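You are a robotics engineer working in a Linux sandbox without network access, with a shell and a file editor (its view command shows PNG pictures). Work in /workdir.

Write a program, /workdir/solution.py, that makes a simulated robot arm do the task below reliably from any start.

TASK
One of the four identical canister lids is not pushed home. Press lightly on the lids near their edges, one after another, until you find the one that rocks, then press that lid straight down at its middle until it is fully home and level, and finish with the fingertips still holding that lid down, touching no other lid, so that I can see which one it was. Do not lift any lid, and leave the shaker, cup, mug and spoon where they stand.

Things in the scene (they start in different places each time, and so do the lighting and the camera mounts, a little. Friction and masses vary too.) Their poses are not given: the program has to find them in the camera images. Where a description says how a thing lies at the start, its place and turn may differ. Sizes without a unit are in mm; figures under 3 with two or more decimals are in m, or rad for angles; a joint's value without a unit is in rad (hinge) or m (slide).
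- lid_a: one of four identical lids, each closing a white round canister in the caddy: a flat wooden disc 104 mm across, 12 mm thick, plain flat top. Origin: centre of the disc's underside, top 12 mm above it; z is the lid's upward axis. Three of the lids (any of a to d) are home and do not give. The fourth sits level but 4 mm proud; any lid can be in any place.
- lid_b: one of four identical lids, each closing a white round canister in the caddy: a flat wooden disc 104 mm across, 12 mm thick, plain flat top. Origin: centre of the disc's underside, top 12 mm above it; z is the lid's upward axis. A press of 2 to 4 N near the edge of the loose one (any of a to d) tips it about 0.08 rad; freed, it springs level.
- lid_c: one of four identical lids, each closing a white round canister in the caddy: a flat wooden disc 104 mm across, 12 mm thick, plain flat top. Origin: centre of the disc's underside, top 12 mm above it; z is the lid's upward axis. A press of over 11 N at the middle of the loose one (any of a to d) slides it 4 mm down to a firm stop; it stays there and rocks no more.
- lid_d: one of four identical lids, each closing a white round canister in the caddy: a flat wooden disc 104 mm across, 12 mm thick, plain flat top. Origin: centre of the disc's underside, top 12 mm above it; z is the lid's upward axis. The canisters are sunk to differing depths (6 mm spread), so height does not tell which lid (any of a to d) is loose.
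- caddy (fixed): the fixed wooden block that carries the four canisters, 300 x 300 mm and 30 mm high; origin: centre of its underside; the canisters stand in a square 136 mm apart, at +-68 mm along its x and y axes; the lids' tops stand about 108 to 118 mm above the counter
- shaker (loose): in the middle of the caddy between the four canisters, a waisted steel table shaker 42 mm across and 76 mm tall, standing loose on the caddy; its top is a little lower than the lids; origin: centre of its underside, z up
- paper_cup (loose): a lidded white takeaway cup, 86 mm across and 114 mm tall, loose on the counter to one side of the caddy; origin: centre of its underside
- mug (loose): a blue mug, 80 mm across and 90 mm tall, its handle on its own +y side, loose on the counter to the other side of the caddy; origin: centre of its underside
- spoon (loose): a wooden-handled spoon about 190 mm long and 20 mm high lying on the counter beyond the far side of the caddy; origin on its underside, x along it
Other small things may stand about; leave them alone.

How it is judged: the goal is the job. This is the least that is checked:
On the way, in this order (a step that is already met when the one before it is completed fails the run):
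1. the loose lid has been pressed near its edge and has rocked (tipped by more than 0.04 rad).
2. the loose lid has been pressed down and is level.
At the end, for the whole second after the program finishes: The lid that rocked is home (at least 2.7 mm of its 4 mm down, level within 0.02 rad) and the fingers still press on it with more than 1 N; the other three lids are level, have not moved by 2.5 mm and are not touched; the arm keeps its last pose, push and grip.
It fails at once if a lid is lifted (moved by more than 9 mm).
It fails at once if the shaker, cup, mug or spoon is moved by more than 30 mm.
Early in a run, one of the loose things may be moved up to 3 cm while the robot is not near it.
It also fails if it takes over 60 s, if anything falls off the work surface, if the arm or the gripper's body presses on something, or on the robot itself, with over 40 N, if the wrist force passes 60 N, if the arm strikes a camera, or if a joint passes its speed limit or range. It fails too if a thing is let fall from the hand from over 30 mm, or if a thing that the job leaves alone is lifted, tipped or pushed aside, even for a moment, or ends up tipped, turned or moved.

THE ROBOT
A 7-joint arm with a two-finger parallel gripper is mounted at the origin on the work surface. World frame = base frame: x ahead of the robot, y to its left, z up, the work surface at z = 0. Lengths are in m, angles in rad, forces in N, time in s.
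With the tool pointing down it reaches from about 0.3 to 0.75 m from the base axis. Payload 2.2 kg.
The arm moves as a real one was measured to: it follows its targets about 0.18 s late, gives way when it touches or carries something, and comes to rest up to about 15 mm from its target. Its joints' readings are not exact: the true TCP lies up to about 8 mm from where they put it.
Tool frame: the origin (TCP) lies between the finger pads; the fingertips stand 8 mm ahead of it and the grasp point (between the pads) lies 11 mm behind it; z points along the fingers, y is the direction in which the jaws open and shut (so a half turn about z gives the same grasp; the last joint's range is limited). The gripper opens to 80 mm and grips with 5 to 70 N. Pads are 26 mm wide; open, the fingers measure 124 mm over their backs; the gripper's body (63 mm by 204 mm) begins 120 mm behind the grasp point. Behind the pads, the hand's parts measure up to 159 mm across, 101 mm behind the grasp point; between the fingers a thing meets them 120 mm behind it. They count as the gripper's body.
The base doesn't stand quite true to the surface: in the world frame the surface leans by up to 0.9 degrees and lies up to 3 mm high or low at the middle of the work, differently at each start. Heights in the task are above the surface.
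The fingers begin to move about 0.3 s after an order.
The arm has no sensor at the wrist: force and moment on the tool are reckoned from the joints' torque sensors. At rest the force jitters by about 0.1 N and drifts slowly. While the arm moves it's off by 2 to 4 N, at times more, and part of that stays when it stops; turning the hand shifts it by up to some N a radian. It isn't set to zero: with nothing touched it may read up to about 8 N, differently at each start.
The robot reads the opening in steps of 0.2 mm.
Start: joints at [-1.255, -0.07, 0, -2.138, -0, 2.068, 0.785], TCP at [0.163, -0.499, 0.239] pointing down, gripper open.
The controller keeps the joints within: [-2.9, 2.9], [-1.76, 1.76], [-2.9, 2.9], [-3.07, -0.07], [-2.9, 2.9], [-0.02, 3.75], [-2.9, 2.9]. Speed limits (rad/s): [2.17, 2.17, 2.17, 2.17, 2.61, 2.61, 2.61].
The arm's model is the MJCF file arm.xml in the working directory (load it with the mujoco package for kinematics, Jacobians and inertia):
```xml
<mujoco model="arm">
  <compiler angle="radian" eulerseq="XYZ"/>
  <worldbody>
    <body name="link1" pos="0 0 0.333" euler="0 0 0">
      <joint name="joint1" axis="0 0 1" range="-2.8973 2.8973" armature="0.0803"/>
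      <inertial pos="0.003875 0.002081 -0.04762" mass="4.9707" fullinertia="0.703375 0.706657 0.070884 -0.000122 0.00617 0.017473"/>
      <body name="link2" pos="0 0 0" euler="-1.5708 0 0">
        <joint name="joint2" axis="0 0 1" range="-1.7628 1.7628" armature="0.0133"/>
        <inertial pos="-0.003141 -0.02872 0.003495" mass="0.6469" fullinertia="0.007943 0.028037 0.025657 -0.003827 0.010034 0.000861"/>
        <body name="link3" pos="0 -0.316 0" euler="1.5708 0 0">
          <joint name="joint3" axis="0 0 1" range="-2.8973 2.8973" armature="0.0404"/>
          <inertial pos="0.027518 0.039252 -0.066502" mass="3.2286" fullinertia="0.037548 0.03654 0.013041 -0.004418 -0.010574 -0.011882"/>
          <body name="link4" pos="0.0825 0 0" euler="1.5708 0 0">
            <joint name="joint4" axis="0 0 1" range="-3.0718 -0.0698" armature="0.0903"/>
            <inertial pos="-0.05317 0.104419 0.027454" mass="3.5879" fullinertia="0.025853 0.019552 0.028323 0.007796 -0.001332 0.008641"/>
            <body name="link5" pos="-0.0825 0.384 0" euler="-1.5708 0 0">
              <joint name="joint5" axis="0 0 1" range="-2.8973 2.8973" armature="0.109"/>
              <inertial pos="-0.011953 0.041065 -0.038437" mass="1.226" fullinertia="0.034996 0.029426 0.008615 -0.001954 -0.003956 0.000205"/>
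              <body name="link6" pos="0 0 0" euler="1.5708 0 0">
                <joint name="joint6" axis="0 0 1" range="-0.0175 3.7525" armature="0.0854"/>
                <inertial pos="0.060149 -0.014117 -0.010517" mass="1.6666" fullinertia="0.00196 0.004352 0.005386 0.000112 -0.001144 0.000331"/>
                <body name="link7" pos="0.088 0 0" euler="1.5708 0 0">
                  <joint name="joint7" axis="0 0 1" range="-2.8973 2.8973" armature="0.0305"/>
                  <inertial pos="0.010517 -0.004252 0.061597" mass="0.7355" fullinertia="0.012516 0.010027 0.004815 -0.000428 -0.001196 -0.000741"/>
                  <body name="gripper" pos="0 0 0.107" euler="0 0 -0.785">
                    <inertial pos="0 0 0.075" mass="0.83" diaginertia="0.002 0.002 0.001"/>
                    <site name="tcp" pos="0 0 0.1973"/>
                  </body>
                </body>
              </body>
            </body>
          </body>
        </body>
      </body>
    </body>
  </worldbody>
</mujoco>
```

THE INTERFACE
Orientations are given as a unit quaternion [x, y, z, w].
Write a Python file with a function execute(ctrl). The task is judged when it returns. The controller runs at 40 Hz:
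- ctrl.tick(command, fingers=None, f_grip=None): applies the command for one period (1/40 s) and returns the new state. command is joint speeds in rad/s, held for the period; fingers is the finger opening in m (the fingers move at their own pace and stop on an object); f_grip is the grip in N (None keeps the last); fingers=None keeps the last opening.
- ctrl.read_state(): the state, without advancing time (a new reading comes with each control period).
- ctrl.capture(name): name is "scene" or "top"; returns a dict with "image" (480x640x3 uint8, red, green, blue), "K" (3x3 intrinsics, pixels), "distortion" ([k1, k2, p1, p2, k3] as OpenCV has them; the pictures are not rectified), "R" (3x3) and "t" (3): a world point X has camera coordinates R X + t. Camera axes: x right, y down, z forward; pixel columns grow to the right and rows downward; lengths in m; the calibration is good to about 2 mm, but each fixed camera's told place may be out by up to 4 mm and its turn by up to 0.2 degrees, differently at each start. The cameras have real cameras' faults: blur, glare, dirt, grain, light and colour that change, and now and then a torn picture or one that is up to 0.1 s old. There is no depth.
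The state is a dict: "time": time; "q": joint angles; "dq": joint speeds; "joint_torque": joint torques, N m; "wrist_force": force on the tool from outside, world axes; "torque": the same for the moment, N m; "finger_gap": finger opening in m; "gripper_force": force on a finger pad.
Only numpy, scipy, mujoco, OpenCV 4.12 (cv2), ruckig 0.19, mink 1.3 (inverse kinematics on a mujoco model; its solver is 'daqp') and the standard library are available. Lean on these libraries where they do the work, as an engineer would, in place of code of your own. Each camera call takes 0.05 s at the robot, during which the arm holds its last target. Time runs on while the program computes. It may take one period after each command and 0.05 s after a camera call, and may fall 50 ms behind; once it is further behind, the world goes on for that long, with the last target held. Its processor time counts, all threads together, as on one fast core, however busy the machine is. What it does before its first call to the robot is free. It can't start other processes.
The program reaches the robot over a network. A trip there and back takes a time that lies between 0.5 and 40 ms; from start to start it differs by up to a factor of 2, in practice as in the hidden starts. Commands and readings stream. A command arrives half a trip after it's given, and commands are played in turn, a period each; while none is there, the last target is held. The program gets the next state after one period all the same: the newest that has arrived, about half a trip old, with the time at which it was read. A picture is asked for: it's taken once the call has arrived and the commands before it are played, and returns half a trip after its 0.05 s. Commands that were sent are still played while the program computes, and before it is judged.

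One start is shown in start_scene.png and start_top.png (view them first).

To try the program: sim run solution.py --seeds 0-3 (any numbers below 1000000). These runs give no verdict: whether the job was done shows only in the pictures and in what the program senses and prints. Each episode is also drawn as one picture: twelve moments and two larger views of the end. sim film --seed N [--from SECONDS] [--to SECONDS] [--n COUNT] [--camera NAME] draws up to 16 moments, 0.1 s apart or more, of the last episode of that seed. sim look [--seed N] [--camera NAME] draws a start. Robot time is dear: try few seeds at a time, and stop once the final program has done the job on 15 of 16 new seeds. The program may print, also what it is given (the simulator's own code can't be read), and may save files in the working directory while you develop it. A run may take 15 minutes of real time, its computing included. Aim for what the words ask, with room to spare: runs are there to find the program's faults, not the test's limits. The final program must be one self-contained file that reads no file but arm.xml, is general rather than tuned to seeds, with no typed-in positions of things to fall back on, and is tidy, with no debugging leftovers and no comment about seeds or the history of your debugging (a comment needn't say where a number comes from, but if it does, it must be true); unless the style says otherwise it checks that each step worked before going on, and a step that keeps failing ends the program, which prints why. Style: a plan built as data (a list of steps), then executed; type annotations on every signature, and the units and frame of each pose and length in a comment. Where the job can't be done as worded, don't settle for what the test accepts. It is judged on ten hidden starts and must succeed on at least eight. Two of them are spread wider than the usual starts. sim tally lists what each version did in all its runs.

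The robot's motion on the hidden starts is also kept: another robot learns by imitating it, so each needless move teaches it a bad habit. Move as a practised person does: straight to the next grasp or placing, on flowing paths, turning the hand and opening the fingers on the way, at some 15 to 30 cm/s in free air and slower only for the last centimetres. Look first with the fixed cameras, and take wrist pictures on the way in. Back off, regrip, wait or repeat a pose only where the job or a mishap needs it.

View /workdir/start_scene.png

View /workdir/start_top.png

```bash
cd /workdir; ls -la; sim --help; sim run --help; sim look --help; sim film --help; nproc
```

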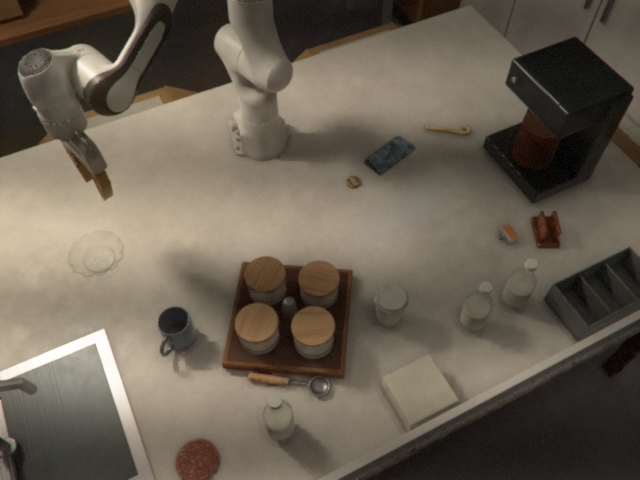

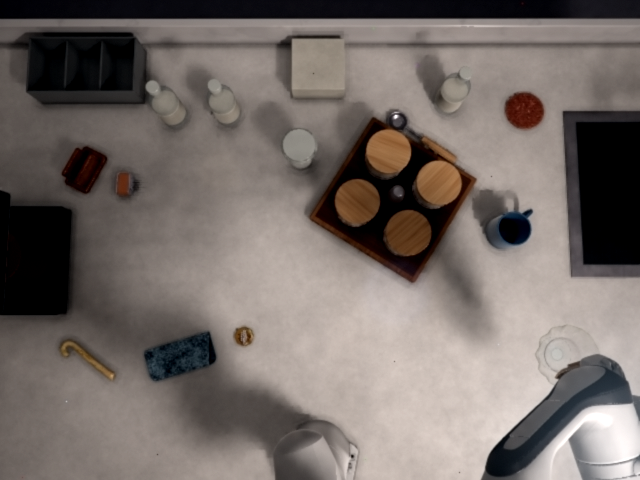

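```text
total 704
drwxr-xr-x  3 agent agent   4096 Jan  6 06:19 .
drwxr-xr-x 23 root  root    4096 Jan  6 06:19 ..
-rw-r--r--  1 agent agent   2541 Jan  1  1970 arm.xml
drwxr-xr-x  2 agent agent   4096 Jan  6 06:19 pics
-rw-r--r--  1 agent agent 382496 Jan  1  1970 start_scene.png
-rw-r--r--  1 agent agent 318045 Jan  1  1970 start_top.png
usage: sim [-h] {run,look,film,tally} ...

positional arguments:
  {run,look,film,tally}

options:
  -h, --help            show this help message and exit
usage: sim run [-h] [--seeds SEEDS] [--film] program

positional arguments:
  program

options:
  -h, --help     show this help message and exit
  --seeds SEEDS
  --film
usage: sim look [-h] [--seed SEED] [--camera CAMERA]

options:
  -h, --help       show this help message and exit
  --seed SEED
  --camera CAMERA
usage: sim film [-h] [--seed SEED] [--from START] [--to STOP] [--n N]
                [--camera CAMERA]

options:
  -h, --help       show this help message and exit
  --seed SEED
  --from START
  --to STOP
  --n N
  --camera CAMERA
4
```

```bash
cd /workdir; mkdir -p dev; cat > dev/grab.py <<'E'
import pickle, time, numpy as np
def execute(ctrl):
    d={'top':[], 'scene':[]}
    for i in range(3):
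        for n in d: d[n].append(ctrl.capture(n))
    s=ctrl.read_state()
    print(s)
    for n in d: print(n,{k:v for k,v in d[n][0].items() if k!='image'})
    pickle.dump(d,open('dev/grab_%d.pkl'%(time.time()*1000),'wb'))
E
time sim run dev/grab.py --seeds 0-3; ls dev pics; sim tally
```

```text
seed 0: ran (1.65 s, 0.05 s of it while the program computed)
  peaks (forces smoothed over 0.04 s; joint_speed as a share of its limit): {'wrist_N': 0.09, 'joint_speed': 0.0}
  printed:
    {'time': 0.35, 'q': array([-1.25501056e+00, -7.13482311e-02,  7.28209252e-05, -2.13730516e+00,
           -4.91260194e-06,  2.06772302e+00,  7.85004344e-01]), 'dq': array([ 8.56667863e-05, -1.53046326e-03,  4.70797358e-05,  8.26355876e-04,
           -2.43712608e-04,  6.76318172e-04,  1.30405352e-03]), 'joint_torque': array([ -1.01114805, -28.06944098,  -1.06892194,  23.17008853,
             0.28731244,   2.52968733,   0.18674177]), 'wrist_force': array([ 1.68569975,  0.78111013, -1.40189109]), 'torque': array([ 0.10315471, -0.21295539,  0.02640819]), 'gripper_force': 0.0, 'finger_gap': 0.08056}
    top {'K': array([[535.51,   0.  , 319.5 ],
           [  0.  , 535.51, 239.5 ],
           [  0.  ,   0.  ,   1.  ]]), 'distortion': array([0., 0., 0., 0., 0.]), 'R': array([[-0.0059084 , -0.9999613 , -0.00651816],
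           [-0.99122811,  0.00671717, -0.13199135],
           [ 0.13203003,  0.00568113, -0.99122944]]), 't': array([-0.02679895,  0.51679377,  1.25229154])}
    scene {'K': array([[605.06666667,   0.        , 336.3       ],
           [  0.        , 605.06666667, 253.76666667],
           [  0.        ,   0.        ,   1.        ]]), 'distortion': array([-0.0024,  0.    ,  0.    ,  0.    ,  0.    ]), 'R': array([[ 0.4435824 ,  0.89617987,  0.00981331],
           [ 0.74372442, -0.36196741, -0.56200852],
           [-0.50010862,  0.25659548, -0.82707323]]), 't': array([-0.20857138, -0.32582045,  1.92498007])}
seed 1: ran (1.6 s)
  peaks (forces smoothed over 0.04 s; joint_speed as a share of its limit): {'wrist_N': 0.11, 'joint_speed': 0.0}
  printed:
    {'time': 0.3, 'q': array([-1.25499609e+00, -7.13489685e-02,  1.65433974e-06, -2.13731348e+00,
           -1.34186731e-07,  2.06772537e+00,  7.85006282e-01]), 'dq': array([-0.0009905 ,  0.00116344,  0.00092453, -0.00063395,  0.00037524,
            0.00019046,  0.00018879]), 'joint_torque': array([  1.08288308, -27.87204199,   1.04785013,  22.14808867,
             0.64003459,   2.12101487,   0.11670436]), 'wrist_force': array([-0.66285761, -2.53750892, -0.45573881]), 'torque': array([-0.04256714,  0.01716137, -0.06000349]), 'gripper_force': 0.0, 'finger_gap': 0.08056}
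    top {'K': array([[535.51,   0.  , 319.5 ],
           [  0.  , 535.51, 239.5 ],
           [  0.  ,   0.  ,   1.  ]]), 'distortion': array([0., 0., 0., 0., 0.]), 'R': array([[-0.02009632, -0.99979698, -0.00146479],
           [-0.991561  ,  0.02011841, -0.12807042],
           [ 0.12807389, -0.00112131, -0.991764  ]]), 't': array([-0.00659496,  0.51579539,  1.27574113])}
    scene {'K': array([[605.06666667,   0.        , 336.3       ],
           [  0.        , 605.06666667, 253.76666667],
           [  0.        ,   0.        ,   1.        ]]), 'distortion': array([-0.0024,  0.    ,  0.    ,  0.    ,  0.    ]), 'R': array([[ 4.66370639e-01,  8.84589136e-01, -6.98667242e-04],
           [ 7.18510323e-01, -3.79271497e-01, -5.83006045e-01],
           [-5.15985798e-01,  2.71394902e-01, -8.12467516e-01]]), 't': array([-0.22889767, -0.31407174,  1.90644347])}
seed 2: ran (1.65 s, 0.05 s of it while the program computed)
  peaks (forces smoothed over 0.04 s; joint_speed as a share of its limit): {'wrist_N': 0.1, 'joint_speed': 0.0}
  printed:
    {'time': 0.35, 'q': array([-1.25499965e+00, -7.13445725e-02,  8.75064384e-05, -2.13730943e+00,
            1.19878438e-05,  2.06773109e+00,  7.85010686e-01]), 'dq': array([-0.00053455, -0.00073581, -0.0005792 ,  0.00011679,  0.00100729,
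            0.00069173, -0.0008616 ]), 'joint_torque': array([ -0.11913956, -28.14876527,  -0.17195758,  23.31664527,
             0.45192285,   2.5169302 ,   0.1471085 ]), 'wrist_force': array([-0.10941499,  0.11941509, -1.80893363]), 'torque': array([ 0.01705185, -0.14210472, -0.01711605]), 'gripper_force': 0.0, 'finger_gap': 0.08056}
    top {'K': array([[535.51,   0.  , 319.5 ],
           [  0.  , 535.51, 239.5 ],
           [  0.  ,   0.  ,   1.  ]]), 'distortion': array([0., 0., 0., 0., 0.]), 'R': array([[ 0.0147777 , -0.99977499,  0.01521788],
           [-0.99027863, -0.0167392 , -0.13808705],
           [ 0.13831072, -0.01302933, -0.99030318]]), 't': array([-0.03783396,  0.5179313 ,  1.27180652])}
    scene {'K': array([[605.06666667,   0.        , 336.3       ],
           [  0.        , 605.06666667, 253.76666667],
           [  0.        ,   0.        ,   1.        ]]), 'distortion': array([-0.0024,  0.    ,  0.    ,  0.    ,  0.    ]), 'R': array([[ 0.44530441,  0.89537604, -0.00239398],
           [ 0.74084402, -0.36994871, -0.56061402],
           [-0.50284601,  0.24787033, -0.82807378]]), 't': array([-0.20262635, -0.34637497,  1.92221534])}
seed 3: ran (1.61 s)
  peaks (forces smoothed over 0.04 s; joint_speed as a share of its limit): {'wrist_N': 0.1, 'joint_speed': 0.0}
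  printed:
    {'time': 0.3083, 'q': array([-1.25499670e+00, -7.13559168e-02,  1.85630311e-04, -2.13731750e+00,
           -7.61418425e-06,  2.06773534e+00,  7.84995107e-01]), 'dq': array([ 0.00023837, -0.00100385, -0.00063749,  0.00100377, -0.00109201,
           -0.00091329, -0.00011655]), 'joint_torque': array([ -1.02617912, -26.23517563,  -1.11303956,  21.5032766 ,
             0.48563082,   2.18713007,   0.20165245]), 'wrist_force': array([0.79284272, 1.25663193, 2.24769465]), 'torque': array([-0.01638587, -0.06699326,  0.03634441]), 'gripper_force': 0.0, 'finger_gap': 0.08056}
    top {'K': array([[535.51,   0.  , 319.5 ],
           [  0.  , 535.51, 239.5 ],
           [  0.  ,   0.  ,   1.  ]]), 'distortion': array([0., 0., 0., 0., 0.]), 'R': array([[ 0.02336883, -0.99965797, -0.01174022],
           [-0.99212387, -0.02174395, -0.12335891],
           [ 0.12306144,  0.0145305 , -0.99229267]]), 't': array([-0.01360044,  0.49535976,  1.27798617])}
    scene {'K': array([[605.06666667,   0.        , 336.3       ],
           [  0.        , 605.06666667, 253.76666667],
           [  0.        ,   0.        ,   1.        ]]), 'distortion': array([-0.0024,  0.    ,  0.    ,  0.    ,  0.    ]), 'R': array([[ 0.44556792,  0.89522462,  0.00648873],
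           [ 0.74866865, -0.36863085, -0.55100503],
           [-0.49088133,  0.25036808, -0.83447669]]), 't': array([-0.20058252, -0.35191434,  1.91884839])}
4 run
dev:
grab.py
grab_1799216419840.pkl
grab_1799216420264.pkl
grab_1799216420688.pkl
grab_1799216420885.pkl

pics:
version 1, dev/grab.py: 4 runs, on seeds 0-3; peak wrist force 0 N, highest fall 0 mm, largest shift of a thing to be left alone 0 mm
The program as it stands hasn't run.

real	0m47.252s
user	0m0.040s
sys	0m0.008s
```

```bash
cd /workdir; sim look --seed 5; sim look --seed 6 --camera top; ls pics; cat > dev/mont.py <<'E'
import pickle,glob,cv2,numpy as np
rows=[]
for f in sorted(glob.glob('dev/grab_*.pkl')):
    d=pickle.load(open(f,'rb'))
    rows.append(np.hstack([d['top'][0]['image'],d['scene'][0]['image']]))
cv2.imwrite('dev/m.png',np.vstack(rows)[...,::-1])
E
python3 dev/mont.py
```

View /workdir/dev/m.png

```text
picture: /workdir/pics/look_1.png
picture: /workdir/pics/look_2.png
look_1.png
look_2.png
```

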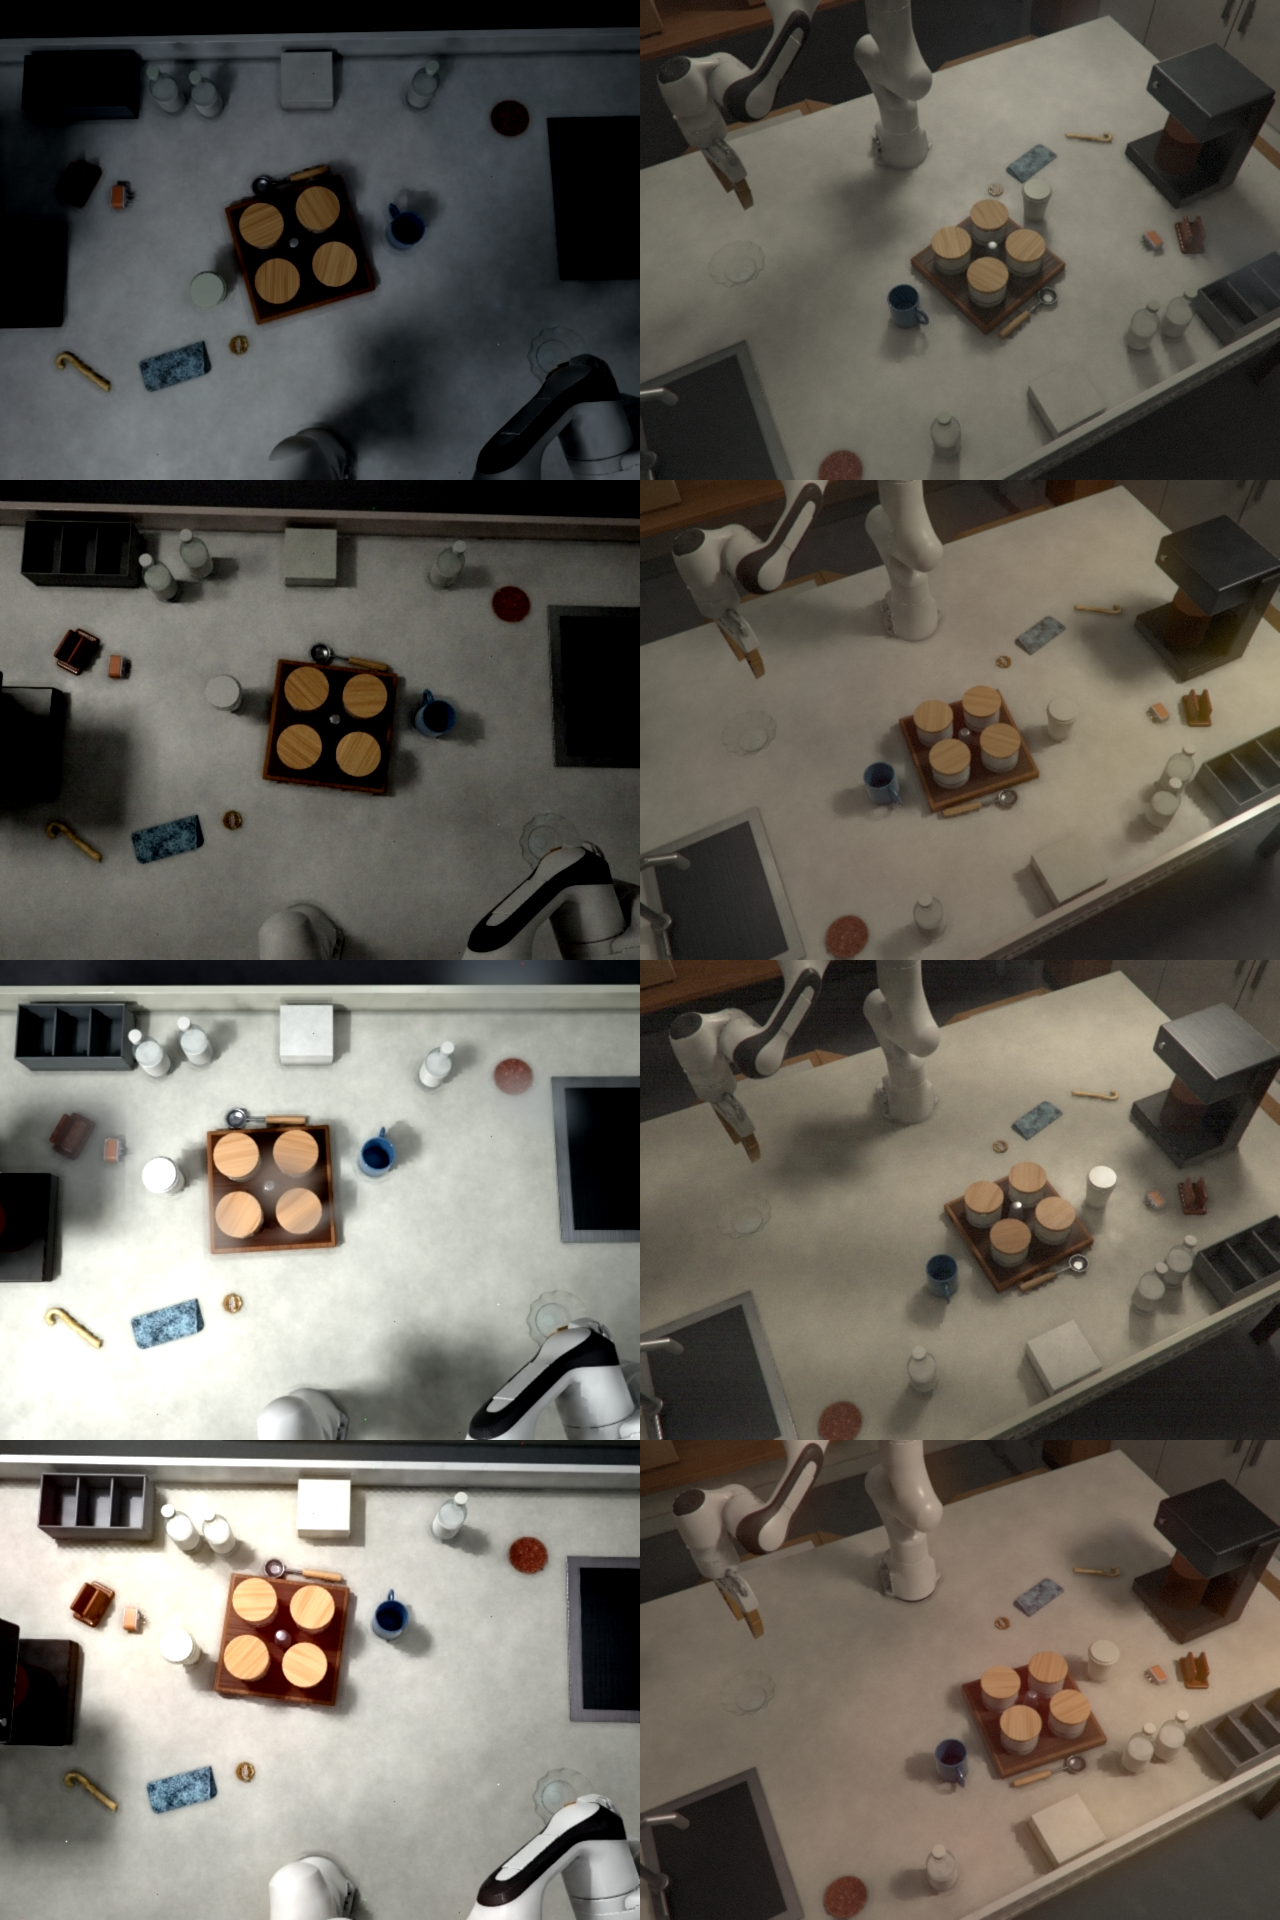

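```bash
cd /workdir; cat > dev/vis.py <<'E'
from __future__ import annotations
import cv2, numpy as np
from scipy.optimize import least_squares
cv2.setNumThreads(1)
LID_RADIUS=0.052; LID_PITCH=0.068; LID_TOP=0.113
CORNERS=np.array([[1,1],[-1,1],[-1,-1],[1,-1]],float)
SEARCH_X=(0.20,0.90); SEARCH_Y=(-0.55,0.55); CELL=0.004

def project(shot, points):
    cam=points@shot["R"].T+shot["t"]
    xy=cam[...,:2]/cam[...,2:]
    k1,k2,p1,p2,k3=shot["distortion"]
    x,y=xy[...,0],xy[...,1]; r2=x*x+y*y
    g=1+r2*(k1+r2*(k2+r2*k3))
    d=np.stack([x*g+2*p1*x*y+p2*(r2+2*x*x), y*g+p1*(r2+2*y*y)+2*p2*x*y],-1)
    return d*np.diag(shot["K"])[:2]+shot["K"][:2,2]

def sample(shot, xy):
    pts=np.concatenate([xy,np.full(xy.shape[:-1]+(1,),LID_TOP)],-1)
    px=project(shot,pts).astype(np.float32)
    return cv2.remap(shot["image"].astype(np.float32),px[...,0],px[...,1],cv2.INTER_LINEAR,borderMode=cv2.BORDER_REPLICATE)

def rot(a): return np.array([[np.cos(a),-np.sin(a)],[np.sin(a),np.cos(a)]])
def lid_centres(pose): return pose[:2]+LID_PITCH*CORNERS@rot(pose[2]).T

def woodness(rgb):
    # bright and yellow
    r,g,b=rgb[...,0],rgb[...,1],rgb[...,2]
    return 0.6*r+0.6*g-b

def disc_map(shot):
    xs=np.arange(*SEARCH_X,CELL); ys=np.arange(*SEARCH_Y,CELL)
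    grid=np.stack(np.meshgrid(xs,ys,indexing='ij'),-1)
    w=cv2.GaussianBlur(woodness(sample(shot,grid)),(0,0),0.8)
    gx=cv2.Sobel(w,cv2.CV_32F,1*0,1)/8; gy=cv2.Sobel(w,cv2.CV_32F,1,0)/8
    m=np.hypot(gx,gy)+3.0
    n=int(LID_RADIUS/CELL)+3
    u,v=np.mgrid[-n:n+1,-n:n+1].astype(np.float32); r=np.hypot(u,v)+1e-6
    ring=np.exp(-0.5*((r-LID_RADIUS/CELL)/0.8)**2); ring/=ring.sum()
    return -(cv2.filter2D(gx/m,-1,ring*u/r)+cv2.filter2D(gy/m,-1,ring*v/r))

def coarse(shot):
    d=cv2.dilate(disc_map(shot),np.ones((2,2)))
    d=disc_map(shot)
    best=(-1,None)
    for a in np.radians(np.arange(-45,45,2.0)):
        s=0
        for o in lid_centres(np.array([0,0,a]))/CELL:
            s=s+cv2.warpAffine(d,np.array([[1,0,-o[1]],[0,1,-o[0]]]),d.shape[::-1])
        i,j=np.unravel_index(np.argmax(s),s.shape)
        if s[i,j]/4>best[0]: best=(s[i,j]/4,np.array([SEARCH_X[0]+i*CELL,SEARCH_Y[0]+j*CELL,a]))
    return best

def refine(shot,pose):
    ang=np.linspace(0,2*np.pi,48,endpoint=False); dirs=np.stack([np.cos(ang),np.sin(ang)],-1)
    radii=LID_RADIUS+np.arange(-0.010,0.0101,0.0005)
    c=lid_centres(pose)
    rays=c[:,None,None,:]+dirs[None,:,None,:]*radii[None,None,:,None]
    w=woodness(sample(shot,rays.reshape(-1,len(radii),2)))
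    g=np.gradient(cv2.GaussianBlur(w,(9,1),2.0),axis=1)
    edge=c[:,None,:]+dirs[None]*radii[g.argmin(1)].reshape(4,-1,1)
    def res(p): return (np.linalg.norm(edge-lid_centres(p)[:,None],axis=-1)-p[3]).ravel()
    f=least_squares(res,np.r_[pose,LID_RADIUS],loss='soft_l1',f_scale=0.001)
    return f.x,np.mean(np.abs(f.fun)<0.002)
if __name__=='__main__':
    import pickle,glob,time
    rows=[]
    for f in sorted(glob.glob('dev/grab_*.pkl')):
        d=pickle.load(open(f,'rb')); row=[]
        for n in ('top','scene'):
            for s in d[n]:
                t=time.process_time(); sc,p=coarse(s); t1=time.process_time(); x,inl=refine(s,p); t2=time.process_time()
                print(n,round(float(sc),2),np.round(p,3),np.round(x,4),round(inl,2),round(t1-t,3),round(t2-t1,3))
            g=np.stack(np.meshgrid(np.arange(-.16,.16,.001)+x[0],np.arange(-.16,.16,.001)+x[1],indexing='ij'),-1)
            im=sample(s,g).astype(np.uint8); w=np.repeat(np.clip(woodness(im.astype(float))*1.5,0,255).astype(np.uint8)[...,None],3,2)
            for c in lid_centres(x): cv2.circle(im,tuple(np.round((c-x[:2]+.16)[::-1]*1000).astype(int)),52,(0,255,0))
            row+= [im,w]
        rows.append(np.hstack(row))
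    cv2.imwrite('dev/m.png',np.vstack(rows)[...,::-1])
E
python3 dev/vis.py
```

View /workdir/dev/m.png

```text
top 0.82 [0.496 0.034 0.262] [0.4964 0.0342 0.2706 0.0521] 0.97 0.246 0.016
top 0.82 [0.496 0.034 0.262] [0.4964 0.0342 0.2704 0.0521] 0.96 0.243 0.013
top 0.82 [0.496 0.034 0.262] [0.4964 0.0342 0.2703 0.0521] 0.97 0.208 0.007
scene 0.72 [0.504 0.026 0.262] [0.5039 0.0274 0.2606 0.0512] 0.86 0.161 0.006
scene 0.72 [0.504 0.026 0.262] [0.504  0.0275 0.2591 0.0513] 0.86 0.153 0.008
scene 0.72 [0.504 0.026 0.262] [0.504  0.0275 0.2596 0.0513] 0.85 0.161 0.009
top 0.84 [ 0.504 -0.058 -0.122] [ 0.5059 -0.057  -0.107   0.0523] 0.97 0.165 0.008
top 0.84 [ 0.504 -0.058 -0.122] [ 0.5059 -0.057  -0.107   0.0523] 0.97 0.224 0.014
top 0.84 [ 0.504 -0.058 -0.122] [ 0.5059 -0.0571 -0.1073  0.0523] 0.98 0.281 0.015
scene 0.71 [ 0.504 -0.054 -0.122] [ 0.5032 -0.0536 -0.1032  0.0519] 0.84 0.264 0.012
scene 0.72 [ 0.504 -0.054 -0.122] [ 0.5031 -0.0536 -0.1029  0.0519] 0.81 0.256 0.013
scene 0.72 [ 0.504 -0.054 -0.122] [ 0.5031 -0.0537 -0.1017  0.0519] 0.8 0.286 0.012
top 0.81 [0.548 0.09  0.052] [0.5468 0.0885 0.0493 0.0521] 0.93 0.273 0.012
top 0.81 [0.548 0.09  0.052] [0.5467 0.0885 0.0497 0.0521] 0.91 0.265 0.015
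top 0.81 [0.548 0.09  0.052] [0.5467 0.0885 0.049  0.0521] 0.92 0.252 0.011
scene 0.72 [0.536 0.09  0.052] [0.5349 0.0913 0.054  0.0515] 0.84 0.292 0.013
scene 0.72 [0.536 0.09  0.052] [0.5346 0.0914 0.0516 0.0518] 0.81 0.261 0.01
scene 0.71 [0.536 0.09  0.052] [0.535  0.0914 0.0535 0.0516] 0.83 0.266 0.012
top 0.83 [ 0.596  0.094 -0.122] [ 0.5955  0.0933 -0.1072  0.0524] 0.96 0.204 0.007
top 0.83 [ 0.596  0.094 -0.122] [ 0.5955  0.0933 -0.1074  0.0524] 0.97 0.16 0.007
top 0.83 [ 0.596  0.094 -0.122] [ 0.5956  0.0933 -0.1072  0.0524] 0.96 0.153 0.006
scene 0.73 [ 0.6    0.094 -0.087] [ 0.598   0.0927 -0.0932  0.0515] 0.72 0.162 0.008
scene 0.73 [ 0.6    0.094 -0.087] [ 0.5979  0.0927 -0.0933  0.0516] 0.75 0.167 0.008
scene 0.73 [ 0.6    0.094 -0.087] [ 0.5979  0.0928 -0.0929  0.0516] 0.74 0.164 0.009
```

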